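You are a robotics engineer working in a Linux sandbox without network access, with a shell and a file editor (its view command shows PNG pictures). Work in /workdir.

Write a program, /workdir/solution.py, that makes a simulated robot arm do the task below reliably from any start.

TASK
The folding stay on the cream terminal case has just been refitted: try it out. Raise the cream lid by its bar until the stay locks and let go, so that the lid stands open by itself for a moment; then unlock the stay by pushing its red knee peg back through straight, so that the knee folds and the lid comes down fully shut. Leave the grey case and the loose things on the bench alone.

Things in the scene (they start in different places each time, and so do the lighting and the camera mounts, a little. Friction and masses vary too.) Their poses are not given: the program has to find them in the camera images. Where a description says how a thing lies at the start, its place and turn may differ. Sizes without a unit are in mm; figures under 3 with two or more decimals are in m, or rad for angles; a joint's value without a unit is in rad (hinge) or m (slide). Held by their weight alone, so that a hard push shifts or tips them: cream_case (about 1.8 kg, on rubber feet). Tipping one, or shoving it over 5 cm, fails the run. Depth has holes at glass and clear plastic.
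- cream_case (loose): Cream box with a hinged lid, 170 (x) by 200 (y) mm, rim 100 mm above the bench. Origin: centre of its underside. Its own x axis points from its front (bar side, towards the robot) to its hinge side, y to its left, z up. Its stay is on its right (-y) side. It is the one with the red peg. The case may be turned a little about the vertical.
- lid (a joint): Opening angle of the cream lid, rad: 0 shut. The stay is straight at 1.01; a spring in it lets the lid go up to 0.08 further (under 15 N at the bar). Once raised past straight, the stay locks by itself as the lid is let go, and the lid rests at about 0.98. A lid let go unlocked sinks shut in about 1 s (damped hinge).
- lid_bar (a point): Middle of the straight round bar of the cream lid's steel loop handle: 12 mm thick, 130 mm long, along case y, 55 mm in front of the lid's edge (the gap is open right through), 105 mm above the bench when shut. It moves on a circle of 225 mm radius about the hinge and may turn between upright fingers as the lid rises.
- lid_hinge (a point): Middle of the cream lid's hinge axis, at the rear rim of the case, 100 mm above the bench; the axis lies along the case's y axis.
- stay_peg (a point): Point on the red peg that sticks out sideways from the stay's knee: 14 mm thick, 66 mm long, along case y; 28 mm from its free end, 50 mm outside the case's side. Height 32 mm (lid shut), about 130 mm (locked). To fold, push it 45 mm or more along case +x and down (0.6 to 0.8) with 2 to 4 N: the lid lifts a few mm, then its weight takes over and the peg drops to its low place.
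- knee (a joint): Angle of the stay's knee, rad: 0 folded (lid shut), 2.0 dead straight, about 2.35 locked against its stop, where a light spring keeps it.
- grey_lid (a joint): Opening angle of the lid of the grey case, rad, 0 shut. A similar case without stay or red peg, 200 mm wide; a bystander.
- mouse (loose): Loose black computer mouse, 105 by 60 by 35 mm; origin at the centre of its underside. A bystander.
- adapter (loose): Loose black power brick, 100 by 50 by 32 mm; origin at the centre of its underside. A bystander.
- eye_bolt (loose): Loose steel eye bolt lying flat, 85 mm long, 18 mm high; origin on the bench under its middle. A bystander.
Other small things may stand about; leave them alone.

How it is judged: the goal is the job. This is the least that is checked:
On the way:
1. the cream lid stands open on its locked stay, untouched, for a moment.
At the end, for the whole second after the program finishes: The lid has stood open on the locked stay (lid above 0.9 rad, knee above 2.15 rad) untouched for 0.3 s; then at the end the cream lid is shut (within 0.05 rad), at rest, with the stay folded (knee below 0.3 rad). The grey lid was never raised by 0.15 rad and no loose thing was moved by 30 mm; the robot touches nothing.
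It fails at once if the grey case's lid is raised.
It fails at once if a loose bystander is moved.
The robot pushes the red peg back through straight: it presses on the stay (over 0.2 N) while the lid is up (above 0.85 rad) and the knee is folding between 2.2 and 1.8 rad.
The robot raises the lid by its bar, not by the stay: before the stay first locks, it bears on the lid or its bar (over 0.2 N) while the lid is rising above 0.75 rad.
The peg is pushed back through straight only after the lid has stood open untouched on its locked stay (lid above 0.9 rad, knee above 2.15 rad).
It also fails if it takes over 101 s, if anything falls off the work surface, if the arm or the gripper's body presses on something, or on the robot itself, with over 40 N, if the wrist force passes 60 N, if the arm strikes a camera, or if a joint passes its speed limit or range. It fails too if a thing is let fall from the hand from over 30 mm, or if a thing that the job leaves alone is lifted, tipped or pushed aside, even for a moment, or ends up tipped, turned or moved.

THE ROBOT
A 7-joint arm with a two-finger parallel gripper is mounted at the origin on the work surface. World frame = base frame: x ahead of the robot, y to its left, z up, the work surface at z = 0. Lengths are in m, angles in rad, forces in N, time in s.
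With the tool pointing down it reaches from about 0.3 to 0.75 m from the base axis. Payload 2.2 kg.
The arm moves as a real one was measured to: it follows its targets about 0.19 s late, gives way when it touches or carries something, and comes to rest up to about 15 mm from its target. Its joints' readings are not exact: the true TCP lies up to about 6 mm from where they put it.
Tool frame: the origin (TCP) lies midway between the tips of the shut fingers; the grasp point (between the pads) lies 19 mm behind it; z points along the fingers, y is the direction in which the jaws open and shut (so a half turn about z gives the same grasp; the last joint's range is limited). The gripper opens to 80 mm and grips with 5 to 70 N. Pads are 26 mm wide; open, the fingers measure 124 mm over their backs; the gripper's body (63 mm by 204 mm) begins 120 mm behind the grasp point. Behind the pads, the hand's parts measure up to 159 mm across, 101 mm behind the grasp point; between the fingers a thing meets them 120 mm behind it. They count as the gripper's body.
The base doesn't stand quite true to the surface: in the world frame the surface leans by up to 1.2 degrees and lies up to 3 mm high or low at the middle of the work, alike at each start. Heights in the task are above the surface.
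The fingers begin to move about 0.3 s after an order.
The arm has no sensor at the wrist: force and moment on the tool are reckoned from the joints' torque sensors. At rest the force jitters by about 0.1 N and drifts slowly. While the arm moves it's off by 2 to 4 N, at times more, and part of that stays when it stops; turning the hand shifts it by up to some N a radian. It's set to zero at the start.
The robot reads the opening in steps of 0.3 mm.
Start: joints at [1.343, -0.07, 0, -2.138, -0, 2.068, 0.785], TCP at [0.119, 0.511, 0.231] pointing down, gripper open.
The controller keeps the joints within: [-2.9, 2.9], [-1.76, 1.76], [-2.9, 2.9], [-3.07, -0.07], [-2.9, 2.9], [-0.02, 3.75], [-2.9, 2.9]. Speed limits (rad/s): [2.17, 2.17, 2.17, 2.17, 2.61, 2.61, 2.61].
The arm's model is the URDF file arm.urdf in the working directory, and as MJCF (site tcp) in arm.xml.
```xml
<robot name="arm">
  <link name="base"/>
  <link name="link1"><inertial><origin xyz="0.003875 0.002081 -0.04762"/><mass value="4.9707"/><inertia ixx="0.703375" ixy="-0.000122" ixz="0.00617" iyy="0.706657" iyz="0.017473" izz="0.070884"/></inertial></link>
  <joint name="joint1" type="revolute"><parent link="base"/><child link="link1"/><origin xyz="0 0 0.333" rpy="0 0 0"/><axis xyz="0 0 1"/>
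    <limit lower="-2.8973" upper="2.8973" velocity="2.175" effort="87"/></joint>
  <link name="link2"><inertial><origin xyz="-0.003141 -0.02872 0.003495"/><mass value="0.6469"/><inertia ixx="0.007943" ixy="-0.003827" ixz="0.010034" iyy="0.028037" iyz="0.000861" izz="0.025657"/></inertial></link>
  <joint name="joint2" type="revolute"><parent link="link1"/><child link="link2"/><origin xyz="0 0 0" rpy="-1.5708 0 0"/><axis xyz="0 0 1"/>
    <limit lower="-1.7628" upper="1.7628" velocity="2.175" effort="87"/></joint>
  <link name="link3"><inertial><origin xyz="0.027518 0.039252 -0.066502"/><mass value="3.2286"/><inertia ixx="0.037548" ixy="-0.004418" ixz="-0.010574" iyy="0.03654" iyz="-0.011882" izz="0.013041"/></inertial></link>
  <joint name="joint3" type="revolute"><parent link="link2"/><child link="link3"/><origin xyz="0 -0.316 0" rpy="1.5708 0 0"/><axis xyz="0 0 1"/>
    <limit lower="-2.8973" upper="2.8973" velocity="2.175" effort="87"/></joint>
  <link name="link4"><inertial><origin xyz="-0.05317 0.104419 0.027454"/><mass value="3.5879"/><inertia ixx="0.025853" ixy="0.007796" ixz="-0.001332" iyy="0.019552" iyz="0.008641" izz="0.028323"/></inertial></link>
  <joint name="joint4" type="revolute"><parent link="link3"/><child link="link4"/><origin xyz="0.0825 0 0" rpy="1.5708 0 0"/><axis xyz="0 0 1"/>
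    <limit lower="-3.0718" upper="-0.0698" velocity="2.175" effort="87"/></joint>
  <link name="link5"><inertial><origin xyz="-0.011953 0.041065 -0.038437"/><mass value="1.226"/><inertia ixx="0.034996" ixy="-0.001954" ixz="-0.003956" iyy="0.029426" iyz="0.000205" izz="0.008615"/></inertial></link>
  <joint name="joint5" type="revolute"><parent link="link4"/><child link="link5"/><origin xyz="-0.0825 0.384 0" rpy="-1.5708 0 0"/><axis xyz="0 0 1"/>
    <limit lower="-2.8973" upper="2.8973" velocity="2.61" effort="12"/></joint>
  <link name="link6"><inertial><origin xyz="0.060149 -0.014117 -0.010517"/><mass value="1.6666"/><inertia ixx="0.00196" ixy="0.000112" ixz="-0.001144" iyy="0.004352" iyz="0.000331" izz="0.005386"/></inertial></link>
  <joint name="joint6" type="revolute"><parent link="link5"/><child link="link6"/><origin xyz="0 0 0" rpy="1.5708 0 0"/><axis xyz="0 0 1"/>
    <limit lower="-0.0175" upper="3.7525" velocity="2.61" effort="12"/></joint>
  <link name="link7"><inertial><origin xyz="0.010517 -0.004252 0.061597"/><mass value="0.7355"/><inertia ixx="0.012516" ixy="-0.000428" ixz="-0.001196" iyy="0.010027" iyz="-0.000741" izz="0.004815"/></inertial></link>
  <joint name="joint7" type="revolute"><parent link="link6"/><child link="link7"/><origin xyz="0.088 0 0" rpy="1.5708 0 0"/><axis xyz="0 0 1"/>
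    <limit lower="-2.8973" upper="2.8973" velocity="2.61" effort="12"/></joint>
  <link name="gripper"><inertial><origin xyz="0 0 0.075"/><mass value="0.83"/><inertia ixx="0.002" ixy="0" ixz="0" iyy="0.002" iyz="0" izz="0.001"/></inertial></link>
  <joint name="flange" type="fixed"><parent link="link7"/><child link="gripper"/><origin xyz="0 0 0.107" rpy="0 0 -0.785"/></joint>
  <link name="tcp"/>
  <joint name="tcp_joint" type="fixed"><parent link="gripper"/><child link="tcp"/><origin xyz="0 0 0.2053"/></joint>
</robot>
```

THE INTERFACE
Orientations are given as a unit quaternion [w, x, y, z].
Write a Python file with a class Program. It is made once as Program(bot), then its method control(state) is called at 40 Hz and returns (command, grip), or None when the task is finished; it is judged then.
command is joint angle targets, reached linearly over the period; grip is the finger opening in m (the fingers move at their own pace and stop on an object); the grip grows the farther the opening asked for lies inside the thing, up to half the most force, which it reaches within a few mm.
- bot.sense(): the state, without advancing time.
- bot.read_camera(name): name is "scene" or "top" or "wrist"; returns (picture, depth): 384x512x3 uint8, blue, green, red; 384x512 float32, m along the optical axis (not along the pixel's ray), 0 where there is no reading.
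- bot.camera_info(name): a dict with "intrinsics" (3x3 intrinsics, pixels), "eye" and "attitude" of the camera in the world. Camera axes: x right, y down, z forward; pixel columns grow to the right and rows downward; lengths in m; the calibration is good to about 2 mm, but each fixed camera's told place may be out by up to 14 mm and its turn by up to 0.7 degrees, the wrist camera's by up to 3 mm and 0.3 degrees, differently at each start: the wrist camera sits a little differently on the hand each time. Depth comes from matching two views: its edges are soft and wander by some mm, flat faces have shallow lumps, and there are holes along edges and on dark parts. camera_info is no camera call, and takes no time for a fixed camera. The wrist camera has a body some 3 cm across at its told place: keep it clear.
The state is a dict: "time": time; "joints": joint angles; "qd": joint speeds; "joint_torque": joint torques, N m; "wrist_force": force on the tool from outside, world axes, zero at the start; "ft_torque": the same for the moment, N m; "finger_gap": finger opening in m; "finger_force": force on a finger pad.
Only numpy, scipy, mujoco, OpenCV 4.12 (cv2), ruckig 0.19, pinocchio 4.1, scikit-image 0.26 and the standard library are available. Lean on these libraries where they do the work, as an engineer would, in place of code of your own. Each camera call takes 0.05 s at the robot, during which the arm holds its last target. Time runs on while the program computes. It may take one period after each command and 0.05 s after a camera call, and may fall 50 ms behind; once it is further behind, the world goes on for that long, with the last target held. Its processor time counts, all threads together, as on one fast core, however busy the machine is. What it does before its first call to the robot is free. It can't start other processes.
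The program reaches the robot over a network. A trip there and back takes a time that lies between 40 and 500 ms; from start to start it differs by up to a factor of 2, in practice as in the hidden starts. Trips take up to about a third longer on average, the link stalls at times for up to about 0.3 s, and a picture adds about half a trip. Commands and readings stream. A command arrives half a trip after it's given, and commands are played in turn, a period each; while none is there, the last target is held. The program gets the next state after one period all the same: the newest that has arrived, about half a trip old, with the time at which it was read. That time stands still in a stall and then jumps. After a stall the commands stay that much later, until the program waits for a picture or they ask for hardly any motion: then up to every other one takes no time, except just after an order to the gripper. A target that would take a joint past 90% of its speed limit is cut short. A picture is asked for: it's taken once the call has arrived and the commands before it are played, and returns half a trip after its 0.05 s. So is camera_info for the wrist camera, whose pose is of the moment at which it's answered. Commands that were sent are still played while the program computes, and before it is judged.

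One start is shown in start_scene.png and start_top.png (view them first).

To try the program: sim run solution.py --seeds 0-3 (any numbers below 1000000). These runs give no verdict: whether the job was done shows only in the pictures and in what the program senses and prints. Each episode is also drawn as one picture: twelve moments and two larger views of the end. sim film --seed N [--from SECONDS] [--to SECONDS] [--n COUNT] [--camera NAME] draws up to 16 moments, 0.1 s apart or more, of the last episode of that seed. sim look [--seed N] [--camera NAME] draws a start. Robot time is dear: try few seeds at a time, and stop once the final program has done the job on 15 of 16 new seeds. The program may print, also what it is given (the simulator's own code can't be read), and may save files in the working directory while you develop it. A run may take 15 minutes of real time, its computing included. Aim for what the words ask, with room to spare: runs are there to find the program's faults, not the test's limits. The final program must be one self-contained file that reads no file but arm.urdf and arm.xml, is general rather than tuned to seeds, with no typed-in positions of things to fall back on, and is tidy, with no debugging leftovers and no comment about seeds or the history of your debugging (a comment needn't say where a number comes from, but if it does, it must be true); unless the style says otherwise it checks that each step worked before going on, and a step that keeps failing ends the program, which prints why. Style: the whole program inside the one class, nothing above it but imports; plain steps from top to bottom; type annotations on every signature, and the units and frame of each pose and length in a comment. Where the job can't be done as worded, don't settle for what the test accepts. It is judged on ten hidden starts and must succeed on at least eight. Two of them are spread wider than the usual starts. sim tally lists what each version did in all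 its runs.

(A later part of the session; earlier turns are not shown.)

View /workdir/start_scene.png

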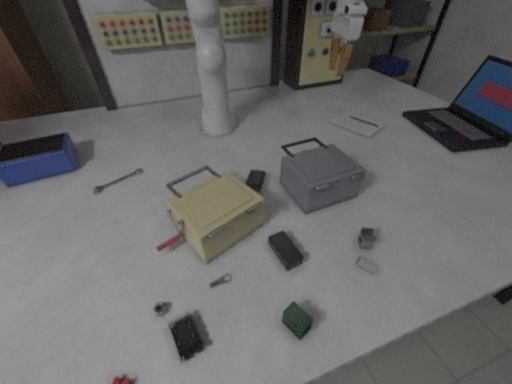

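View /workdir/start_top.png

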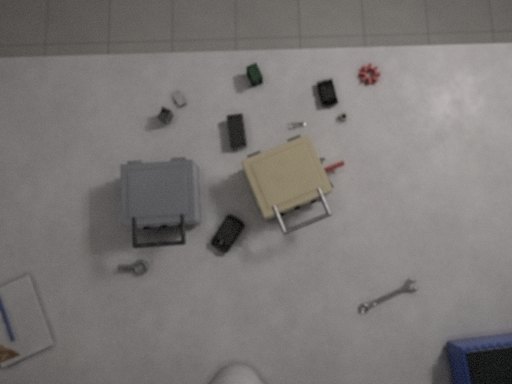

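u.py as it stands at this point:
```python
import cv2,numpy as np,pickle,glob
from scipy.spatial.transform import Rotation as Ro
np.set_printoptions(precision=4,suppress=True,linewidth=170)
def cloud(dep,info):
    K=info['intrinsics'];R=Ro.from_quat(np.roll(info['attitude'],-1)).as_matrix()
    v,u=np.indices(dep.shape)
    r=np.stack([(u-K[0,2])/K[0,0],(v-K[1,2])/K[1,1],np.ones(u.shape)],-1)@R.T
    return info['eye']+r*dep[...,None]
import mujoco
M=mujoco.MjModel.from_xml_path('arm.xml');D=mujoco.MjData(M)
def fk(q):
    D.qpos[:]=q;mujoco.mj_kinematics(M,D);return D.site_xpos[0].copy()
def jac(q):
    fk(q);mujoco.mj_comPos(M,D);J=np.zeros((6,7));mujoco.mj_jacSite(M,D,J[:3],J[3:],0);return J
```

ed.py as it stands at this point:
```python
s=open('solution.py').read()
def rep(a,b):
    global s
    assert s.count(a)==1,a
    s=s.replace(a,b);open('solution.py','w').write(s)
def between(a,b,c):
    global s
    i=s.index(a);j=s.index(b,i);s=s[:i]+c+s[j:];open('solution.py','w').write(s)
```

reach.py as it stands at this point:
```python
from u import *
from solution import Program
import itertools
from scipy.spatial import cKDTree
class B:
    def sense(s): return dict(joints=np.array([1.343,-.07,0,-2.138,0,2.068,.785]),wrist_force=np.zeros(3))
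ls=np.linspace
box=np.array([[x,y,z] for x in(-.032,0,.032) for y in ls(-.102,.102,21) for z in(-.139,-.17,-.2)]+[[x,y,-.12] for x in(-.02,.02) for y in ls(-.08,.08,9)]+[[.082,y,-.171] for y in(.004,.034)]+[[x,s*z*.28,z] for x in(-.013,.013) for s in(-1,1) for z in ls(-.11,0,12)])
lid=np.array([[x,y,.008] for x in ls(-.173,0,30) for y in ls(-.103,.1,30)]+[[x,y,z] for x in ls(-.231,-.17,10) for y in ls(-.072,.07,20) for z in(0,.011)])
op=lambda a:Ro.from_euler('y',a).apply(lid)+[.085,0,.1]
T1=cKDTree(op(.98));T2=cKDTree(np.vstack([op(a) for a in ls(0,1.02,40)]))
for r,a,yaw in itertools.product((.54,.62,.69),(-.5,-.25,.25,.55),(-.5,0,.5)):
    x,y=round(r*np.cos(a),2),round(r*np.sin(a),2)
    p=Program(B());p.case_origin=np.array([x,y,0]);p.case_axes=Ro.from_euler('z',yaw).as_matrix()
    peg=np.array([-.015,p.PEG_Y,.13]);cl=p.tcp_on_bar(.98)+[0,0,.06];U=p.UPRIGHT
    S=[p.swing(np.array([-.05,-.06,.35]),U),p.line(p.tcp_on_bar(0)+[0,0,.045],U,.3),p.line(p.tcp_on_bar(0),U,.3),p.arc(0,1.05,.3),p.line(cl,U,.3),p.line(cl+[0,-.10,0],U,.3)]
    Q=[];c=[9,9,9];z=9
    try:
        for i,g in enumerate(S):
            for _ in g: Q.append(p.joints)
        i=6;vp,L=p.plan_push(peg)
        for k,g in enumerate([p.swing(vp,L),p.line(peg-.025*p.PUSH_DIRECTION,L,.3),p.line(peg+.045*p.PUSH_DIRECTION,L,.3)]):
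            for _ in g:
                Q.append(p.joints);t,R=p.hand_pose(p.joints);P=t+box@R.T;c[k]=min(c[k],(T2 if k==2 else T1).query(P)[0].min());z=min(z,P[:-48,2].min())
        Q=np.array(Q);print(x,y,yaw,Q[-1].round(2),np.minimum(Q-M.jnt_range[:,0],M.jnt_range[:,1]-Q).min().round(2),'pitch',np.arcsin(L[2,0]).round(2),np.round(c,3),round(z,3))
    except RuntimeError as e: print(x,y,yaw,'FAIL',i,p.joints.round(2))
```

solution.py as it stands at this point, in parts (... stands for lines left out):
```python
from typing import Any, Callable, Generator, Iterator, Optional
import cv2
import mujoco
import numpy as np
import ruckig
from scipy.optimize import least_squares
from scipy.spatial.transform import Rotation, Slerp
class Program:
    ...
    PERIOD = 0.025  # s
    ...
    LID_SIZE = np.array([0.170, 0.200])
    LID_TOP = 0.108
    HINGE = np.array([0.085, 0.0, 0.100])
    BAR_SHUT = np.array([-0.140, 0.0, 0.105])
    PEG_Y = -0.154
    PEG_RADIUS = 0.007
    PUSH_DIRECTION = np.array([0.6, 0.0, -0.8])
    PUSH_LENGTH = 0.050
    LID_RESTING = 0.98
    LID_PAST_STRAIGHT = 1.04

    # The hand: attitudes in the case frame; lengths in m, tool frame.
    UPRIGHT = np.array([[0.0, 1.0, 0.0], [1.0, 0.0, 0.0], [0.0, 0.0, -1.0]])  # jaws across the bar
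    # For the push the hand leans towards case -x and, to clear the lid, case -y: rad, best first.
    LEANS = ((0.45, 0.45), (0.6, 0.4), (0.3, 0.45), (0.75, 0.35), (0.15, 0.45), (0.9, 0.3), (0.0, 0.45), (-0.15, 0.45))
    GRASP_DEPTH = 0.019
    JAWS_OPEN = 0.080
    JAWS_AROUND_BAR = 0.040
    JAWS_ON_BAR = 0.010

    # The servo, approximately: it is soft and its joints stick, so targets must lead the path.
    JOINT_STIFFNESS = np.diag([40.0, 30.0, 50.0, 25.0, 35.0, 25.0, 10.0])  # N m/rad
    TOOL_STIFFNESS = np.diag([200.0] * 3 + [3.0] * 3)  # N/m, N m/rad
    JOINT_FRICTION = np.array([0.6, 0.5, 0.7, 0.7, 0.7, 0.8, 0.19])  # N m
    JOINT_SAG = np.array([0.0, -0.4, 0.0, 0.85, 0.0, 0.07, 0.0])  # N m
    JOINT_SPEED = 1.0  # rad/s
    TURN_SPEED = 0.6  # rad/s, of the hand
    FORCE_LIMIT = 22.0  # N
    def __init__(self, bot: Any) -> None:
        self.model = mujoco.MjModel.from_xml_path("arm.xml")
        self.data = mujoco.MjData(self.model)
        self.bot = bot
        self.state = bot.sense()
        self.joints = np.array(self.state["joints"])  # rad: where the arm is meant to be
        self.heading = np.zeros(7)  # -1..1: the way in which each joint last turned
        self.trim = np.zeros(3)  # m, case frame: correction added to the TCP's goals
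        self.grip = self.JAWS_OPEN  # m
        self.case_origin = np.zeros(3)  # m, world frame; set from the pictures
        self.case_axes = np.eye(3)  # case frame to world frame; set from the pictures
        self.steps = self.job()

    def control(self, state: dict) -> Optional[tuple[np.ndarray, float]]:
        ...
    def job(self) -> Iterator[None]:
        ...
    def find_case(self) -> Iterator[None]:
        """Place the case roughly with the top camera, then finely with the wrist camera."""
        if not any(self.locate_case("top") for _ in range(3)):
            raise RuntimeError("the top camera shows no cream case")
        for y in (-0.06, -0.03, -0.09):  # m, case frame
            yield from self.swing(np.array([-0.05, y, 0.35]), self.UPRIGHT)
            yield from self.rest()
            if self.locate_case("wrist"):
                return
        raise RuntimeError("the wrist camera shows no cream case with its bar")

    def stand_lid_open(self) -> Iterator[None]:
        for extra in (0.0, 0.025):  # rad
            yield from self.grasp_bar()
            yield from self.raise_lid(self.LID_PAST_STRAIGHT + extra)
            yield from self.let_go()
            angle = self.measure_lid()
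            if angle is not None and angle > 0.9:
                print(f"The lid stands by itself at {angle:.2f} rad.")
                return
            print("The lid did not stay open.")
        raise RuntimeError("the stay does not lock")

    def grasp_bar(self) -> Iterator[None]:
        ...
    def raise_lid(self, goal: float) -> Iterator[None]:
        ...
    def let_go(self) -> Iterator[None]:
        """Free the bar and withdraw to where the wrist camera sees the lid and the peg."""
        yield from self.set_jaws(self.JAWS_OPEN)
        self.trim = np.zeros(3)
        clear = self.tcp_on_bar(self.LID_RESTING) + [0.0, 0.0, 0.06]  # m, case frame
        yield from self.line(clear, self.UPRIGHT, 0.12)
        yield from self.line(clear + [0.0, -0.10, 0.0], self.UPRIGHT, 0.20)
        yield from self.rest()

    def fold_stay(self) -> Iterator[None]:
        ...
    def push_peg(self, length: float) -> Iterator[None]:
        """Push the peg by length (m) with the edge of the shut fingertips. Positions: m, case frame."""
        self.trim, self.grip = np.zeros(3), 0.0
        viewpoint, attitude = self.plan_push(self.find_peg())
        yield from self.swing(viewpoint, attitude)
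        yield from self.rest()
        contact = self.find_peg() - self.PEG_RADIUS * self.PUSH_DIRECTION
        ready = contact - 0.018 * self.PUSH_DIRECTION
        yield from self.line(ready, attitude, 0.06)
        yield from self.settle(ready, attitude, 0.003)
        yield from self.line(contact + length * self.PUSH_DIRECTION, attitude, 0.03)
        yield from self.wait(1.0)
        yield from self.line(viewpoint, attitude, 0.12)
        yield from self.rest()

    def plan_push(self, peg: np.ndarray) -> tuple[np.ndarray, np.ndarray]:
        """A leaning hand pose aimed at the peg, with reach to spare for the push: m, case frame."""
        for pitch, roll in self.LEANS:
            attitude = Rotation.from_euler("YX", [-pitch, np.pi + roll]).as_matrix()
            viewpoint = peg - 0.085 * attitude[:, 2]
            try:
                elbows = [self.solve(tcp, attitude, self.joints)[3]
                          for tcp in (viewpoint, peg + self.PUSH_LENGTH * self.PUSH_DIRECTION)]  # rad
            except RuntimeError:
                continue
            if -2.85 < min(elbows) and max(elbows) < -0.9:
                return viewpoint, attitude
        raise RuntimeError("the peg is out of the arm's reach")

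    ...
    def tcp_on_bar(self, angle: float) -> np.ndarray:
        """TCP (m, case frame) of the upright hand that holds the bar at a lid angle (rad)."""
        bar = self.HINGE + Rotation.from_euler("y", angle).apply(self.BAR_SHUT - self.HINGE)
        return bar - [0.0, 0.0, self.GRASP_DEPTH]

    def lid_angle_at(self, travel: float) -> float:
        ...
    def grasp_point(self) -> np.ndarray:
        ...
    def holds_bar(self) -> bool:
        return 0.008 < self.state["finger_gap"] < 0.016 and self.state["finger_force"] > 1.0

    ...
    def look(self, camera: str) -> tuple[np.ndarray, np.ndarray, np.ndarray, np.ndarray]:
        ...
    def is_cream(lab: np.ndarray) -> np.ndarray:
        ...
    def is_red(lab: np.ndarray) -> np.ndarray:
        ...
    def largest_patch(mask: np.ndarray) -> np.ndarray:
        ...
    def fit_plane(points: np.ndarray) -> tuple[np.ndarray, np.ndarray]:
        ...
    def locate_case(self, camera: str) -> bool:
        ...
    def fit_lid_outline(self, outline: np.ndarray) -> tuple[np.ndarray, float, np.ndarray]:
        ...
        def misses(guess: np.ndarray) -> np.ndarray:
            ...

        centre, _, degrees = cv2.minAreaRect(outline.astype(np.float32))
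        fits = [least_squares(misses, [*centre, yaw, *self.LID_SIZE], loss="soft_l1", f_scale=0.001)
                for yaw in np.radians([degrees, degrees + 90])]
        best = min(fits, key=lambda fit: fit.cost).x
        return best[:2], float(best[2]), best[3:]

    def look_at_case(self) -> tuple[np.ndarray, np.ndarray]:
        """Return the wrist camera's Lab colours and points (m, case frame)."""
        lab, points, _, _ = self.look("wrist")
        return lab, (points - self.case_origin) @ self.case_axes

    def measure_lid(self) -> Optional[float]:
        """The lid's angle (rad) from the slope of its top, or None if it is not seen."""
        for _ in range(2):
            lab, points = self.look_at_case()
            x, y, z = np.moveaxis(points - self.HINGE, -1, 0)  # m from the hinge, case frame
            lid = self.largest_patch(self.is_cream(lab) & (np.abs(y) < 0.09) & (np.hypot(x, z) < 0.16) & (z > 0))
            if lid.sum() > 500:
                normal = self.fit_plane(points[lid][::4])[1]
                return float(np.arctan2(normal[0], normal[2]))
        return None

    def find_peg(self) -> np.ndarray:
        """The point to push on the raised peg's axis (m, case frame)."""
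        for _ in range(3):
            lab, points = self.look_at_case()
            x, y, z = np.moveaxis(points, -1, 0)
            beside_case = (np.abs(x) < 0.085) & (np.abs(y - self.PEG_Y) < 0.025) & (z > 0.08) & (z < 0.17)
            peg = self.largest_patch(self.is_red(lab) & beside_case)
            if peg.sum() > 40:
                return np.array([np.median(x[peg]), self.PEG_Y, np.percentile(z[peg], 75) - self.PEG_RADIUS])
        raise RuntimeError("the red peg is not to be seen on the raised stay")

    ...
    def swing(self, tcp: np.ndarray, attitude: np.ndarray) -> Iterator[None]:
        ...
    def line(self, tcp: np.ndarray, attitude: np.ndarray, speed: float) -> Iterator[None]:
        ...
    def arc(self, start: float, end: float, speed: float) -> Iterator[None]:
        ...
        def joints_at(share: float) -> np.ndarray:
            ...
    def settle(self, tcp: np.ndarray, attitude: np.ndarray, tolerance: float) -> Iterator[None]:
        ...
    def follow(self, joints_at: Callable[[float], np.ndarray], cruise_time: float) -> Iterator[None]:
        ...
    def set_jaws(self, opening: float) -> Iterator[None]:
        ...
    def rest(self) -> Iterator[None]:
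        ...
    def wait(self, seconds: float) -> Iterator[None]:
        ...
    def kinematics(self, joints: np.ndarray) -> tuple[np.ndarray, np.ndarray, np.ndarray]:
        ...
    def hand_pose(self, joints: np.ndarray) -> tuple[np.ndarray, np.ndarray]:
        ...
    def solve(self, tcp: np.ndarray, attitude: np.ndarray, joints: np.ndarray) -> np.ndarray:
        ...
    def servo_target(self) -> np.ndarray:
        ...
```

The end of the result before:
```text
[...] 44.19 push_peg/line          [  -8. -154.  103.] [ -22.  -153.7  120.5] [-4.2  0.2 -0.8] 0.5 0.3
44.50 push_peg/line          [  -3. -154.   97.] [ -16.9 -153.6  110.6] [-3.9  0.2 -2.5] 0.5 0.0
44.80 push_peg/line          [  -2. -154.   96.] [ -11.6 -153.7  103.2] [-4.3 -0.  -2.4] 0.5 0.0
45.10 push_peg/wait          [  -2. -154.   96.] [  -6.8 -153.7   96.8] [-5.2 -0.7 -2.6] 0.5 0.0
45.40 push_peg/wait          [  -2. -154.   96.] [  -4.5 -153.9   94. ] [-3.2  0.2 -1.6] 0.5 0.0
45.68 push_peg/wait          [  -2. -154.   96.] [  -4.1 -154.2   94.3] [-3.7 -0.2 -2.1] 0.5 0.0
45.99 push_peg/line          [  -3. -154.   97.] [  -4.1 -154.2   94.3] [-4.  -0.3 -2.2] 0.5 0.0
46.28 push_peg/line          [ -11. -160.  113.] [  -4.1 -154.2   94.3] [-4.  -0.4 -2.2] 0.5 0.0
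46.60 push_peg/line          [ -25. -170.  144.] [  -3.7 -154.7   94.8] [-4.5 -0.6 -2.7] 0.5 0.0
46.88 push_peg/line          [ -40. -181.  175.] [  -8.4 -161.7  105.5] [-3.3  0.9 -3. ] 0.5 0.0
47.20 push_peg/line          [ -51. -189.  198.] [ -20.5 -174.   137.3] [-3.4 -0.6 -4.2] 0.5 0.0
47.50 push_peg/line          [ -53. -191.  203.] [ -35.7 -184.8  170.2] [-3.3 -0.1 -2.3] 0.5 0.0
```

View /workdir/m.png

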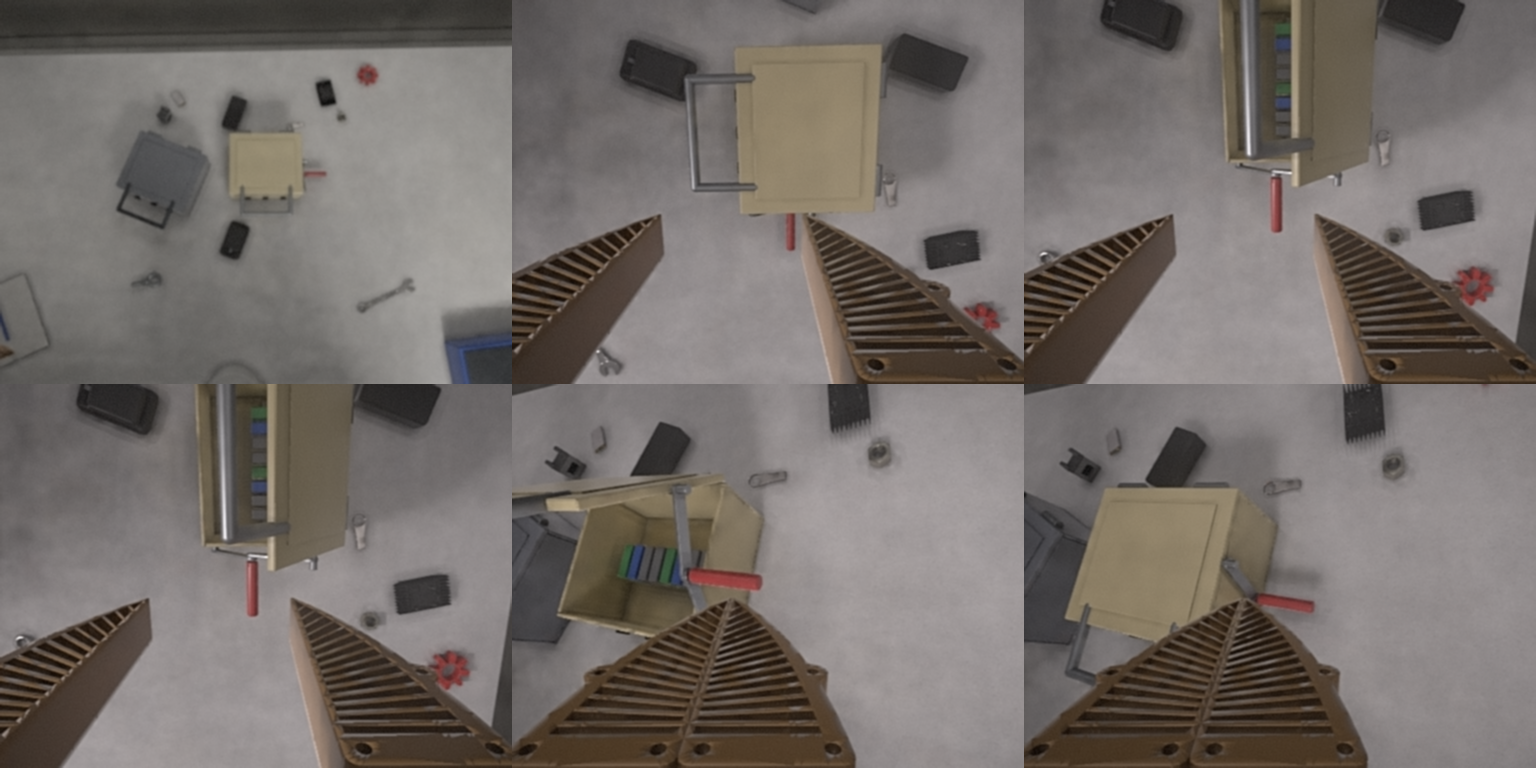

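```bash
cd /workdir; for s in $(seq 100 139); do sim look --seed $s --camera top | awk -v s=$s '{print s,$2}'; done > looks.txt
python3 - <<'E'
from u import *
d=pickle.load(open('data/cap_370384.pkl','rb'));info=d['top'][1]
for l in open('looks.txt'):
    s,f=l.split();im=cv2.imread(f)
    lab=cv2.cvtColor(cv2.GaussianBlur(im.astype('f4')/255,(3,3),0),cv2.COLOR_BGR2Lab)
    from solution import Program as P
    m=P.largest_patch(P.is_cream(lab));r=cloud(np.ones(m.shape),info)-info['eye'];Q=info['eye']+r[m]*((.11-info['eye'][2])/r[m][:,2:])
    c,wh,a=cv2.minAreaRect(Q[:,:2].astype('f4'))
    print(s,np.round(c,2),np.round(wh,2),round(np.radians((a+45)%90-45),2),np.median(lab[m],0).round(1),np.median(lab[250:,100:400].reshape(-1,3),0).round(1))
E
```

```bash
cd /workdir; python3 - <<'E'
from ed import *
rep('''        self.trim, self.grip = np.zeros(3), 0.0
        viewpoint, attitude = self.plan_push(self.find_peg())
        yield from self.swing(viewpoint, attitude)
''','''        self.trim = np.zeros(3)
        viewpoint, attitude = self.plan_push(self.find_peg())
        yield from self.set_jaws(0.0)
        yield from self.line(viewpoint, attitude, 0.12)
''')
rep("JAWS_ON_BAR = 0.010","JAWS_ON_BAR = 0.008  # a light grip, in which the bar can turn")
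rep('0.008 < self.state["finger_gap"] < 0.016 and self.state["finger_force"] > 1.0','0.005 < self.state["finger_gap"] < 0.016 and self.state["finger_force"] > 2.0')
rep('''            print("The lid did not stay open.")
''','''            if angle is None or angle > 0.1:
                raise RuntimeError("the lid is seen neither standing nor shut")
            print("The lid did not stay open.")
            yield from self.look_down_on_case()
''')
rep('''            raise RuntimeError("the top camera shows no cream case")
''','''            raise RuntimeError("the top camera shows no cream case")
        yield from self.look_down_on_case()

    def look_down_on_case(self) -> Iterator[None]:
''')
between("    def look_at_case","    def measure_lid",'''    def look_at_case(self) -> tuple[np.ndarray, np.ndarray, np.ndarray]:
        """Return the wrist camera's Lab colours, points and pixel rays (m, case frame)."""
        lab, points, rays, _ = self.look("wrist")
        return lab, (points - self.case_origin) @ self.case_axes, rays @ self.case_axes

''')
rep('''            lab, points = self.look_at_case()
            x, y, z = np.moveaxis(points - ''','''            lab, points, _ = self.look_at_case()
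            x, y, z = np.moveaxis(points - ''')
rep("lab, points = self.look_at_case()","lab, points, rays = self.look_at_case()")
rep('''                return np.array([np.median(x[peg]), self.PEG_Y, np.percentile(z[peg], 75) - self.PEG_RADIUS])
''','''                surface = np.array([np.median(x[peg]), self.PEG_Y, np.median(z[peg])])
                sight = rays[peg].mean(axis=0) * [1.0, 0.0, 1.0]
                return surface + 0.85 * self.PEG_RADIUS * sight / np.linalg.norm(sight)
''')
E
sed -i 's/p.swing(vp,L)/p.line(vp,L,.12)/; s/peg=np.array(\[-.015/peg=np.array([-.024/' reach.py; python3 reach.py
```

```text
100 [0.51 0.2 ] [0.22 0.18] -0.04 [54.1 -0.  13.5] [52.   0.5  3.2]
101 [ 0.61 -0.31] [0.22 0.19] -0.11 [61.   0.3 15. ] [53.7  0.3  3.7]
102 [0.6  0.09] [0.21 0.17] -0.52 [49.   0.2 12.7] [49.7  1.1  1.7]
103 [ 0.54 -0.33] [0.22 0.18] -0.01 [47.8  0.4 13.8] [56.6 -0.1  4.5]
104 [0.63 0.12] [0.21 0.18] -0.29 [51.2  0.3 13.2] [53.4  1.   1.1]
105 [0.59 0.22] [0.22 0.18] -0.05 [45.4 -0.5 12.2] [49.   0.2  1.3]
106 [ 0.58 -0.12] [0.21 0.18] -0.04 [55.6 -1.  13.4] [53.1 -1.   3.5]
107 [0.61 0.15] [0.21 0.18] -0.15 [49.4 -0.5 13.4] [49.3 -0.9  2.7]
108 [0.56 0.25] [0.22 0.17] -0.04 [45.7 -0.6 11.5] [49.7 -0.1  2.5]
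109 [ 0.57 -0.31] [0.21 0.18] -0.04 [55.8  0.1 13.6] [54.4  1.8  1.5]
110 [ 0.55 -0.23] [0.21 0.18] -0.16 [50.9 -0.3 13.2] [48.8  0.5  1.1]
111 [0.49 0.23] [0.17 0.22] 0.01 [50.2  0.  14. ] [50.6 -0.2  3.8]
112 [0.58 0.21] [0.22 0.18] -0.03 [50.1  0.6 13. ] [47.   2.2  2.1]
113 [0.58 0.12] [0.18 0.2 ] 0.38 [55.1 -0.6 13.9] [50.7  0.3  2.2]
114 [ 0.63 -0.23] [0.21 0.19] -0.03 [51.6 -0.6 14.1] [53.6 -0.   2.7]
115 [ 0.61 -0.3 ] [0.18 0.22] 0.2 [52.7 -0.5 14. ] [49.6 -0.8  3.4]
116 [0.56 0.17] [0.19 0.21] 0.56 [53.4  0.3 13.7] [56.5  1.1  2.2]
117 [0.59 0.05] [0.21 0.18] -0.04 [53.7  0.  14. ] [51.9  0.7  1.8]
118 [ 0.56 -0.2 ] [0.18 0.21] 0.31 [55.1 -0.2 14.7] [48.   0.5  3.2]
119 [0.5  0.28] [0.18 0.21] 0.45 [47.1 -1.  12.3] [49.6 -0.3  1.4]
120 [0.57 0.11] [0.21 0.18] -0.18 [52.5 -0.1 13.7] [54.5  0.5  2.2]
121 [0.56 0.16] [0.22 0.17] -0.29 [46.7 -0.2 12.9] [48.6  0.4  2. ]
122 [0.63 0.14] [0.18 0.2 ] 0.06 [48.3 -0.4 12.2] [48.7  0.6  2.5]
123 [ 0.57 -0.3 ] [0.21 0.18] -0.32 [58.2  0.  14.9] [57.6  0.4  2.8]
124 [ 0.59 -0.29] [0.21 0.18] -0.15 [51.1 -0.3 13.5] [50.4  0.4  1.4]
125 [0.55 0.29] [0.18 0.21] 0.36 [48.2 -0.6 12.7] [48.2  0.4  2.3]
126 [0.57 0.19] [0.18 0.2 ] 0.52 [48.8  0.2 13. ] [49.1  0.9  1.2]
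127 [0.55 0.3 ] [0.18 0.21] 0.31 [45.6  0.1 12.7] [53.6  0.8  1.2]
128 [ 0.56 -0.21] [0.17 0.21] 0.26 [56.9 -0.1 14.4] [51.1 -0.1  2.2]
129 [ 0.57 -0.29] [0.18 0.21] 0.27 [56.3 -0.5 14. ] [51.1  0.2  2. ]
130 [ 0.54 -0.29] [0.21 0.18] -0.58 [58.6 -0.6 14.7] [48.2 -1.   4.1]
131 [0.51 0.25] [0.23 0.17] -0.19 [51.9  0.5 14.5] [55.1  0.8  3.9]
132 [ 0.59 -0.21] [0.18 0.21] 0.01 [56.9  0.3 15. ] [52.1  0.5  4.8]
133 [0.55 0.09] [0.21 0.17] -0.31 [52.6  0.1 13.1] [53.   0.5  2.2]
134 [ 0.56 -0.07] [0.18 0.21] 0.36 [56.9 -0.8 14.6] [56.3 -1.4  4.3]
135 [0.53 0.19] [0.21 0.17] -0.03 [46.1  0.5 12. ] [54.2  0.6  2.7]
136 [0.53 0.23] [0.22 0.18] -0.04 [54.2 -0.  14.3] [53.5  1.   1.9]
137 [0.64 0.05] [0.21 0.18] -0.19 [54.8 -0.4 14. ] [56.7  1.5  2.4]
138 [0.55 0.28] [0.18 0.2 ] 0.59 [45.1  0.2 11.7] [47.7  0.4  2.6]
139 [0.5  0.22] [0.22 0.17] -0.17 [48.9 -0.3 13.1] [50.1 -0.1  3.4]
```

```text
0.47 -0.26 -0.5 [-0.97  0.19 -0.04 -2.29  0.98  2.37 -0.59] 0.36 pitch 0.45 [0.032 0.069 0.032] 0.151
0.47 -0.26 0 [-0.93  0.52 -0.04 -1.76  0.7   2.   -0.68] 0.43 pitch 0.45 [0.032 0.069 0.032] 0.151
0.47 -0.26 0.5 [-0.86  0.82 -0.04 -1.28  0.65  1.69 -0.95] 0.61 pitch 0.6 [0.031 0.078 0.029] 0.148
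0.52 -0.13 -0.5 [-0.68  0.03 -0.03 -2.53  1.19  2.56 -0.56] 0.37 pitch 0.45 [0.032 0.069 0.032] 0.151
0.52 -0.13 0 [-0.71  0.35 -0.03 -2.05  0.83  2.2  -0.63] 0.37 pitch 0.45 [0.032 0.069 0.032] 0.151
0.52 -0.13 0.5 [-0.63  0.68 -0.03 -1.48  0.6   1.82 -0.74] 0.5 pitch 0.45 [0.032 0.069 0.032] 0.151
0.52 0.13 -0.5 [-0.09 -0.19 -0.02 -2.76  0.98  2.71  0.27] 0.18 pitch 0.15 [0.032 0.056 0.026] 0.163
0.52 0.13 0 [-0.2   0.04 -0.02 -2.52  1.18  2.56 -0.56] 0.37 pitch 0.45 [0.032 0.069 0.032] 0.151
0.52 0.13 0.5 [-0.23  0.35 -0.02 -2.04  0.82  2.19 -0.63] 0.37 pitch 0.45 [0.032 0.069 0.032] 0.151
0.46 0.28 -0.5 [ 0.18 -0.23 -0.01 -2.78  0.86  2.55  0.75] 0.19 pitch -0.15 [0.032 0.051 0.025] 0.163
0.46 0.28 0 [ 0.18 -0.11 -0.02 -2.68  1.13  2.7  -0.14] 0.24 pitch 0.3 [0.032 0.06  0.029] 0.158
0.46 0.28 0.5 [ 0.07  0.16 -0.02 -2.34  1.01  2.41 -0.58] 0.36 pitch 0.45 [0.032 0.069 0.032] 0.151
0.54 -0.3 -0.5 [-0.91  0.37 -0.04 -2.04  0.94  2.36 -0.48] 0.61 pitch 0.45 [0.032 0.069 0.032] 0.151
0.54 -0.3 0 [-0.9   0.74 -0.04 -1.4   0.68  1.91 -0.56] 0.69 pitch 0.45 [0.032 0.069 0.032] 0.151
0.54 -0.3 0.5 FAIL 6 [-0.6   0.45 -0.04 -1.17  0.02  1.62 -1.92]
0.6 -0.15 -0.5 [-0.61  0.21 -0.03 -2.3   1.15  2.58 -0.44] 0.62 pitch 0.45 [0.032 0.069 0.032] 0.151
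0.6 -0.15 0 [-0.66  0.53 -0.03 -1.77  0.8   2.16 -0.51] 0.63 pitch 0.45 [0.032 0.069 0.032] 0.151
0.6 -0.15 0.5 [-0.63  0.88 -0.03 -1.19  0.73  1.81 -0.77] 0.77 pitch 0.6 [0.031 0.078 0.029] 0.148
0.6 0.15 -0.5 [ 0.06 -0.   -0.02 -2.59  1.27  2.89  0.05] 0.27 pitch 0.3 [0.032 0.06  0.029] 0.158
0.6 0.15 0 [-0.13  0.21 -0.02 -2.29  1.14  2.57 -0.44] 0.63 pitch 0.45 [0.032 0.069 0.032] 0.151
0.6 0.15 0.5 [-0.18  0.54 -0.02 -1.75  0.79  2.15 -0.51] 0.64 pitch 0.45 [0.032 0.069 0.032] 0.151
0.53 0.32 -0.5 [ 0.34 -0.08 -0.01 -2.65  0.93  2.77  0.77] 0.32 pitch 0.0 [0.032 0.055 0.023] 0.167
0.53 0.32 0 [ 0.29  0.07 -0.02 -2.5   1.48  2.82 -0.43] 0.32 pitch 0.45 [0.032 0.069 0.032] 0.151
0.53 0.32 0.5 [ 0.12  0.33 -0.01 -2.09  0.97  2.4  -0.46] 0.62 pitch 0.45 [0.032 0.069 0.032] 0.151
0.61 -0.33 -0.5 [-0.86  0.53 -0.03 -1.79  0.9   2.33 -0.35] 0.88 pitch 0.45 [0.032 0.069 0.032] 0.151
0.61 -0.33 0 [-0.88  0.89 -0.03 -1.2   0.81  1.96 -0.61] 0.69 pitch 0.6 [0.031 0.078 0.029] 0.148
0.61 -0.33 0.5 FAIL 5 [-0.58  0.78 -0.03 -0.63  0.02  1.41 -1.88]
0.67 -0.17 -0.5 [-0.57  0.36 -0.03 -2.07  1.08  2.57 -0.31] 0.83 pitch 0.45 [0.032 0.069 0.032] 0.151
0.67 -0.17 0 [-0.64  0.73 -0.03 -1.44  0.76  2.08 -0.39] 0.89 pitch 0.45 [0.032 0.069 0.032] 0.151
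0.67 -0.17 0.5 FAIL 5 [-0.37  0.82 -0.03 -0.56  0.02  1.38 -1.67]
0.67 0.17 -0.5 [ 0.16  0.17 -0.02 -2.37  1.68  3.02 -0.32] 0.35 pitch 0.45 [0.032 0.069 0.032] 0.151
0.67 0.17 0 [-0.08  0.36 -0.02 -2.07  1.07  2.57 -0.31] 0.83 pitch 0.45 [0.032 0.069 0.032] 0.151
0.67 0.17 0.5 [-0.15  0.73 -0.02 -1.44  0.75  2.08 -0.39] 0.89 pitch 0.45 [0.032 0.069 0.032] 0.151
0.59 0.36 -0.5 [ 0.58  0.1  -0.01 -2.51  1.3   3.17  0.48] 0.27 pitch 0.3 [0.032 0.06  0.029] 0.158
0.59 0.36 0 [ 0.33  0.22 -0.01 -2.3   1.38  2.84 -0.28] 0.52 pitch 0.45 [0.032 0.069 0.032] 0.151
0.59 0.36 0.5 [ 0.17  0.49 -0.01 -1.86  0.92  2.38 -0.34] 0.87 pitch 0.45 [0.032 0.069 0.032] 0.151
```

```bash
cd /workdir; python3 - <<'E'
from ed import *
between("    LEANS =","    GRASP_DEPTH",'''    LEANS = ((0.45, 0.45), (0.6, 0.4), (0.3, 0.45), (0.75, 0.35), (0.15, 0.45), (0.9, 0.3), (0.0, 0.45),
             (1.0, 0.27), (-0.15, 0.45), (1.1, 0.22))
''')
rep("max(elbows) < -0.9","max(elbows) < -0.75")
rep("peg - 0.085 * attitude","peg - 0.075 * attitude")
rep('''        yield from self.line(clear + [0.0, -0.10, 0.0], self.UPRIGHT, 0.20)
''','''        towards_peg = Rotation.from_euler("x", -0.2).as_matrix() @ self.UPRIGHT
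        yield from self.line(clear + [0.0, -0.10, 0.0], towards_peg, 0.20)
''')
E
python3 - <<'E'
s=open('/workdir/reach.py').read()
s=s.replace("p.line(cl+[0,-.10,0],U,.3)","p.line(cl+[0,-.10,0],Ro.from_euler('x',-.2).as_matrix()@U,.3)")
a=s.index("for r,a,yaw");b=s.index("    p=Program")
s=s[:a]+"for (x,y),yaw in itertools.product([(.61,-.31),(.63,-.34),(.54,-.34),(.65,-.22),(.57,-.22),(.66,.05),(.53,.07),(.47,.23),(.5,.33),(.62,.33)],(-.65,-.3,0,.3,.6)):\n"+s[b:]
open('/workdir/reach.py','w').write(s)
E
python3 reach.py
```

```text
0.61 -0.31 -0.65 [-0.81  0.39 -0.03 -2.02  1.03  2.5  -0.33] 0.85 pitch 0.45 [0.029 0.069 0.032] 0.151
0.61 -0.31 -0.3 [-0.85  0.64 -0.03 -1.59  0.8   2.17 -0.39] 0.85 pitch 0.45 [0.029 0.069 0.032] 0.151
0.61 -0.31 0 [-0.85  0.96 -0.03 -1.03  0.67  1.83 -0.42] 0.77 pitch 0.45 [0.029 0.069 0.032] 0.151
0.61 -0.31 0.3 [-0.88  1.03 -0.03 -1.06  1.02  1.86 -0.99] 0.74 pitch 0.9 [0.028 0.087 0.026] 0.133
0.61 -0.31 0.6 FAIL 6 [-0.52  0.51 -0.03 -1.14 -0.07  1.83 -1.92]
0.63 -0.34 -0.65 [-0.83  0.48 -0.03 -1.89  0.97  2.47 -0.28] 0.93 pitch 0.45 [0.029 0.069 0.032] 0.151
0.63 -0.34 -0.3 [-0.87  0.76 -0.03 -1.4   0.77  2.11 -0.33] 0.93 pitch 0.45 [0.029 0.069 0.032] 0.151
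0.63 -0.34 0 [-0.87  0.99 -0.03 -1.03  0.79  1.92 -0.55] 0.64 pitch 0.6 [0.029 0.078 0.029] 0.148
0.63 -0.34 0.3 FAIL 0 [ 1.34 -0.07  0.   -2.14  0.    2.07  0.78]
0.63 -0.34 0.6 FAIL 0 [ 1.34 -0.07  0.   -2.14  0.    2.07  0.78]
0.54 -0.34 -0.65 [-0.94  0.35 -0.04 -2.08  1.    2.43 -0.43] 0.68 pitch 0.45 [0.029 0.069 0.032] 0.151
0.54 -0.34 -0.3 [-0.96  0.59 -0.04 -1.66  0.78  2.12 -0.49] 0.7 pitch 0.45 [0.029 0.069 0.032] 0.151
0.54 -0.34 0 [-0.94  0.87 -0.04 -1.18  0.66  1.82 -0.53] 0.77 pitch 0.45 [0.029 0.069 0.032] 0.151
0.54 -0.34 0.3 [-0.95  1.02 -0.04 -1.    0.84  1.73 -0.9 ] 0.68 pitch 0.75 [0.029 0.087 0.029] 0.142
0.54 -0.34 0.6 FAIL 6 [-0.61  0.33 -0.04 -1.41 -0.06  1.93 -2.01]
0.65 -0.22 -0.65 [-0.63  0.31 -0.03 -2.15  1.15  2.63 -0.31] 0.74 pitch 0.45 [0.029 0.069 0.032] 0.151
0.65 -0.22 -0.3 [-0.7   0.53 -0.03 -1.78  0.88  2.31 -0.36] 0.85 pitch 0.45 [0.029 0.069 0.032] 0.151
0.65 -0.22 0 [-0.71  0.79 -0.03 -1.33  0.72  2.   -0.41] 0.88 pitch 0.45 [0.029 0.069 0.032] 0.151
0.65 -0.22 0.3 [-0.71  1.04 -0.03 -0.93  0.75  1.8  -0.61] 0.55 pitch 0.6 [0.029 0.078 0.029] 0.148
0.65 -0.22 0.6 FAIL 6 [-0.38  0.48 -0.03 -1.18 -0.1   1.83 -1.78]
0.57 -0.22 -0.65 [-0.72  0.17 -0.03 -2.34  1.18  2.6  -0.45] 0.58 pitch 0.45 [0.029 0.069 0.032] 0.151
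0.57 -0.22 -0.3 [-0.79  0.39 -0.03 -2.    0.91  2.31 -0.49] 0.59 pitch 0.45 [0.029 0.069 0.032] 0.151
0.57 -0.22 0 [-0.78  0.61 -0.03 -1.63  0.74  2.05 -0.55] 0.63 pitch 0.45 [0.029 0.069 0.032] 0.151
0.57 -0.22 0.3 [-0.74  0.88 -0.03 -1.16  0.62  1.76 -0.59] 0.72 pitch 0.45 [0.029 0.069 0.032] 0.151
0.57 -0.22 0.6 [-0.78  0.97 -0.03 -1.14  0.95  1.72 -1.11] 0.79 pitch 0.9 [0.028 0.087 0.026] 0.133
0.66 0.05 -0.65 [-0.03  0.11 -0.02 -2.44  1.72  3.   -0.4 ] 0.3 pitch 0.45 [0.029 0.069 0.032] 0.151
0.66 0.05 -0.3 [-0.23  0.23 -0.02 -2.27  1.23  2.68 -0.35] 0.61 pitch 0.45 [0.029 0.069 0.032] 0.151
0.66 0.05 0 [-0.31  0.41 -0.02 -1.99  0.97  2.42 -0.39] 0.77 pitch 0.45 [0.029 0.069 0.032] 0.151
0.66 0.05 0.3 [-0.33  0.63 -0.02 -1.62  0.78  2.14 -0.43] 0.78 pitch 0.45 [0.029 0.069 0.032] 0.151
0.66 0.05 0.6 [-0.31  0.93 -0.02 -1.09  0.65  1.81 -0.47] 0.84 pitch 0.45 [0.029 0.069 0.032] 0.151
0.53 0.07 -0.65 [-0.27 -0.15 -0.02 -2.69  0.81  2.55  0.46] 0.27 pitch 0.0 [0.03  0.055 0.023] 0.167
0.53 0.07 -0.3 [-0.24 -0.07 -0.03 -2.66  1.38  2.7  -0.54] 0.23 pitch 0.45 [0.029 0.069 0.032] 0.151
0.53 0.07 0 [-0.33  0.1  -0.03 -2.42  1.08  2.47 -0.57] 0.35 pitch 0.45 [0.029 0.069 0.032] 0.151
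0.53 0.07 0.3 [-0.35  0.29 -0.02 -2.14  0.87  2.26 -0.62] 0.36 pitch 0.45 [0.029 0.069 0.032] 0.151
0.53 0.07 0.6 [-0.32  0.49 -0.02 -1.82  0.71  2.04 -0.68] 0.41 pitch 0.45 [0.029 0.069 0.032] 0.151
0.47 0.23 -0.65 FAIL 6 [ 0.5  -0.27 -0.01 -2.07 -0.09  1.62  0.36]
0.47 0.23 -0.3 [ 0.03 -0.16 -0.02 -2.7   0.8   2.53  0.43] 0.27 pitch 0.0 [0.03  0.055 0.023] 0.167
0.47 0.23 0 [ 0.04 -0.09 -0.02 -2.65  1.06  2.63 -0.19] 0.29 pitch 0.3 [0.03  0.06  0.029] 0.158
0.47 0.23 0.3 [-0.02  0.06 -0.02 -2.47  1.1   2.49 -0.59] 0.32 pitch 0.45 [0.029 0.069 0.032] 0.151
0.47 0.23 0.6 [-0.04  0.25 -0.02 -2.19  0.88  2.28 -0.63] 0.32 pitch 0.45 [0.029 0.069 0.032] 0.151
0.5 0.33 -0.65 [ 0.39 -0.17 -0.01 -2.74  0.99  2.73  0.96] 0.24 pitch -0.15 [0.03  0.051 0.025] 0.163
0.5 0.33 -0.3 [ 0.37 -0.09 -0.01 -2.68  1.04  2.84  0.44] 0.25 pitch 0.15 [0.03  0.056 0.026] 0.163
0.5 0.33 0 [ 0.35  0.01 -0.02 -2.57  1.56  2.85 -0.47] 0.24 pitch 0.45 [0.029 0.069 0.032] 0.151
0.5 0.33 0.3 [ 0.2   0.15 -0.02 -2.38  1.19  2.6  -0.46] 0.55 pitch 0.45 [0.029 0.069 0.032] 0.151
0.5 0.33 0.6 [ 0.14  0.33 -0.01 -2.09  0.94  2.36 -0.5 ] 0.55 pitch 0.45 [0.029 0.069 0.032] 0.151
0.62 0.33 -0.65 [ 0.2   0.11 -0.01 -2.57 -0.97  3.25  2.55] 0.29 pitch 0.3 [0.03  0.06  0.029] 0.158
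0.62 0.33 -0.3 [ 0.43  0.19 -0.02 -2.34  1.73  3.06 -0.31] 0.37 pitch 0.45 [0.029 0.069 0.032] 0.151
0.62 0.33 0 [ 0.25  0.27 -0.01 -2.23  1.29  2.79 -0.25] 0.62 pitch 0.45 [0.029 0.069 0.032] 0.151
0.62 0.33 0.3 [ 0.14  0.43 -0.01 -1.97  1.01  2.51 -0.29] 0.92 pitch 0.45 [0.029 0.069 0.032] 0.151
0.62 0.33 0.6 [ 0.1   0.64 -0.01 -1.6   0.81  2.22 -0.34] 0.91 pitch 0.45 [0.029 0.069 0.032] 0.151
```

```bash
cd /workdir; python3 - <<'E'
from ed import *
rep('''        towards_peg = Rotation.from_euler("x", -0.2).as_matrix() @ self.UPRIGHT
''','')
rep("towards_peg, 0.20","self.PEERING, 0.20")
rep('''# jaws across the bar
''','''# jaws across the bar
    PEERING = Rotation.from_euler("x", -0.15).as_matrix() @ UPRIGHT  # turned a little towards the stay
''')
rep("(-0.06, -0.03, -0.09)","(-0.03, -0.04, -0.02)")
rep("np.array([-0.05, y, 0.35]), self.UPRIGHT","np.array([-0.05, y, 0.36]), self.PEERING")
E
sed -i "s/\[-.05,-.06,.35\]),U/[-.05,-.03,.36]),p.PEERING/; s/Ro.from_euler('x',-.2).as_matrix()@U/p.PEERING/" reach.py; python3 reach.py | grep FAIL
(cat solution.py devtail.py; echo EXTRA=1) > dev.py; sim run dev.py --seeds 115;  sim run dev.py --seeds 130-131; sim run dev.py --seeds 102
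```

```text
0.61 -0.31 0.6 FAIL 6 [-0.53  0.59 -0.03 -1.   -0.04  1.72 -1.94]
0.63 -0.34 0.3 FAIL 6 [-0.63  0.86 -0.03 -0.55  0.05  1.48 -1.6 ]
0.63 -0.34 0.6 FAIL 5 [-0.55  0.82 -0.03 -0.6  -0.03  1.53 -1.96]
0.54 -0.34 0.6 FAIL 6 [-0.62  0.39 -0.04 -1.31 -0.03  1.84 -2.03]
0.65 -0.22 0.6 FAIL 6 [-0.4   0.55 -0.03 -1.05 -0.06  1.73 -1.8 ]
0.47 0.23 -0.65 FAIL 6 [ 0.48 -0.32 -0.01 -2.12 -0.07  1.67  0.35]
seed 115: ran (57.98 s, 0.2 s of it while the program computed)
  peaks (forces smoothed over 0.04 s; joint_speed as a share of its limit): {'wrist_N': 4.21, 'joint_speed': 0.39}
  printed:
    top True [ 0.5574 -0.284  -0.0075] 0.165 [0.1681 0.2024]
    wrist True [ 0.5685 -0.2904 -0.0037] 0.176 [0.167  0.1978]
    angle 0.949 F [-1.2 -1.1 -0.7] [-0.0427 -0.0011  0.2888] 32.4 20.625
    lid 0.9479070700982681 20.625
    angle 0.991 F [-1.3 -2.2 -0.8] [-0.0348 -0.0011  0.2941] 32.4 23.475
    lid 0.9875957094037616 23.475
    angle 1.015 F [-1.2 -1.7 -2.1] [-0.0301 -0.0012  0.297 ] 32.4 26.375
    lid 1.0086660615606575 26.375
    angle 1.034 F [-2.7  0.3 -2.6] [-0.0265 -0.0012  0.299 ] 32.4 28.9
    lid 1.0275316289654912 28.9
    lid 0.979877548153213 36.0917
    The lid stands by itself at 0.98 rad.
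    peg [-0.0234 -0.154   0.1327] 36.0917
    peg [-0.0254 -0.154   0.1309] 44.2
    lid 0.00207306034325559 55.125
    Done: the lid stood on its stay and is shut again.
    tag 350465
seed 115 drawn, picture: /workdir/pics/film_8_115.png
1 run
seed 130: ran (48.22 s, 0.24 s of it while the program computed)
  peaks (forces smoothed over 0.04 s; joint_speed as a share of its limit): {'wrist_N': 10.6, 'joint_speed': 0.47}
  printed:
    top True [ 0.5398 -0.2916 -0.0076] -0.579 [0.17   0.1991]
    wrist True [ 0.5477 -0.3087 -0.0019] -0.57 [0.1676 0.1981]
    angle 0.969 F [-3.8 -0.3  1.9] [-0.0435 -0.0022  0.2912] 32.4 16.9417
    lid 0.95836080787245 16.9417
    angle 1.006 F [-5.5  0.   0.6] [-0.0364 -0.0024  0.2957] 32.4 19.3833
    lid 0.9948037052964948 19.3833
    angle 1.027 F [-4.9 -0.5  0.7] [-0.0323 -0.0024  0.2981] 32.4 21.6583
    lid 1.0179603438085092 21.6583
    angle 1.037 F [-5.5 -1.2  1.4] [-0.0305 -0.0025  0.2991] 32.4 23.4
    lid 1.025168517210007 23.4
    lid 0.9777817536973024 29.6417
    The lid stands by itself at 0.98 rad.
    peg [-0.0239 -0.154   0.1334] 29.6417
    peg [-0.0335 -0.154   0.1288] 36.725
    lid 0.006470260047096237 45.8583
    Done: the lid stood on its stay and is shut again.
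    tag 369969
seed 131: ran (54.76 s, 0.26 s of it while the program computed)
  peaks (forces smoothed over 0.04 s; joint_speed as a share of its limit): {'wrist_N': 5.73, 'joint_speed': 0.46}
  printed:
    top True [0.4745 0.2756 0.0041] -0.198 [0.1651 0.2055]
    wrist True [0.4908 0.2878 0.0107] -0.189 [0.1657 0.1969]
    angle 0.961 F [-2.7 -1.5 -1.7] [-0.0419 -0.0021  0.2897] 32.4 17.4167
    lid 0.9454353598954349 17.4167
    angle 1.003 F [-2.1 -0.4  0.5] [-0.0339 -0.0022  0.2951] 32.4 20.4083
    lid 0.9886032018325628 20.4083
    angle 1.027 F [-4.7 -0.9 -0.1] [-0.0293 -0.0023  0.2978] 32.4 23.2833
    lid 1.0143822145128671 23.2833
    angle 1.036 F [-5.  -1.4 -0.2] [-0.0274 -0.0023  0.2989] 32.4 25.675
    lid 1.021149094945313 25.675
    lid 0.9803038209136541 32.725
    The lid stands by itself at 0.98 rad.
    peg [-0.0227 -0.154   0.1327] 32.725
    peg [-0.0242 -0.154   0.1317] 40.925
    lid -0.0011225866886590162 51.95
    Done: the lid stood on its stay and is shut again.
    tag 358043
seed 130 drawn, picture: /workdir/pics/film_10_130.png
seed 131 drawn, picture: /workdir/pics/film_10_131.png
2 run
seed 102: ran (54.05 s, 0.18 s of it while the program computed)
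  peaks (forces smoothed over 0.04 s; joint_speed as a share of its limit): {'wrist_N': 6.87, 'joint_speed': 0.48}
  printed:
    top True [0.6094 0.0923 0.0086] -0.55 [0.1693 0.2057]
    wrist True [0.6087 0.0841 0.001 ] -0.541 [0.1682 0.1992]
    angle 0.962 F [-2.5 -0.  -0.8] [-0.0437 -0.0011  0.2892] 32.4 17.7333
    lid 0.9449599807269435 17.7333
    angle 1.006 F [-3.8 -0.7  0.3] [-0.0354 -0.0012  0.2947] 32.4 20.725
    lid 0.9905544500467751 20.725
    angle 1.027 F [-3.4 -1.2 -0.3] [-0.0312 -0.0014  0.2972] 32.4 23.6417
    lid 1.00882265552775 23.6417
    angle 1.036 F [-3.5 -0.9 -0.5] [-0.0295 -0.0014  0.2982] 32.4 25.9667
    lid 1.0187899290449574 25.9667
    lid 0.9801121935390769 33.0833
    The lid stands by itself at 0.98 rad.
    peg [-0.0237 -0.154   0.1335] 33.0833
    peg [-0.0268 -0.154   0.1338] 41.4417
    lid 0.004240009866480146 51.1833
    Done: the lid stood on its stay and is shut again.
    tag 368673
seed 102 drawn, picture: /workdir/pics/film_11_102.png
1 run
```

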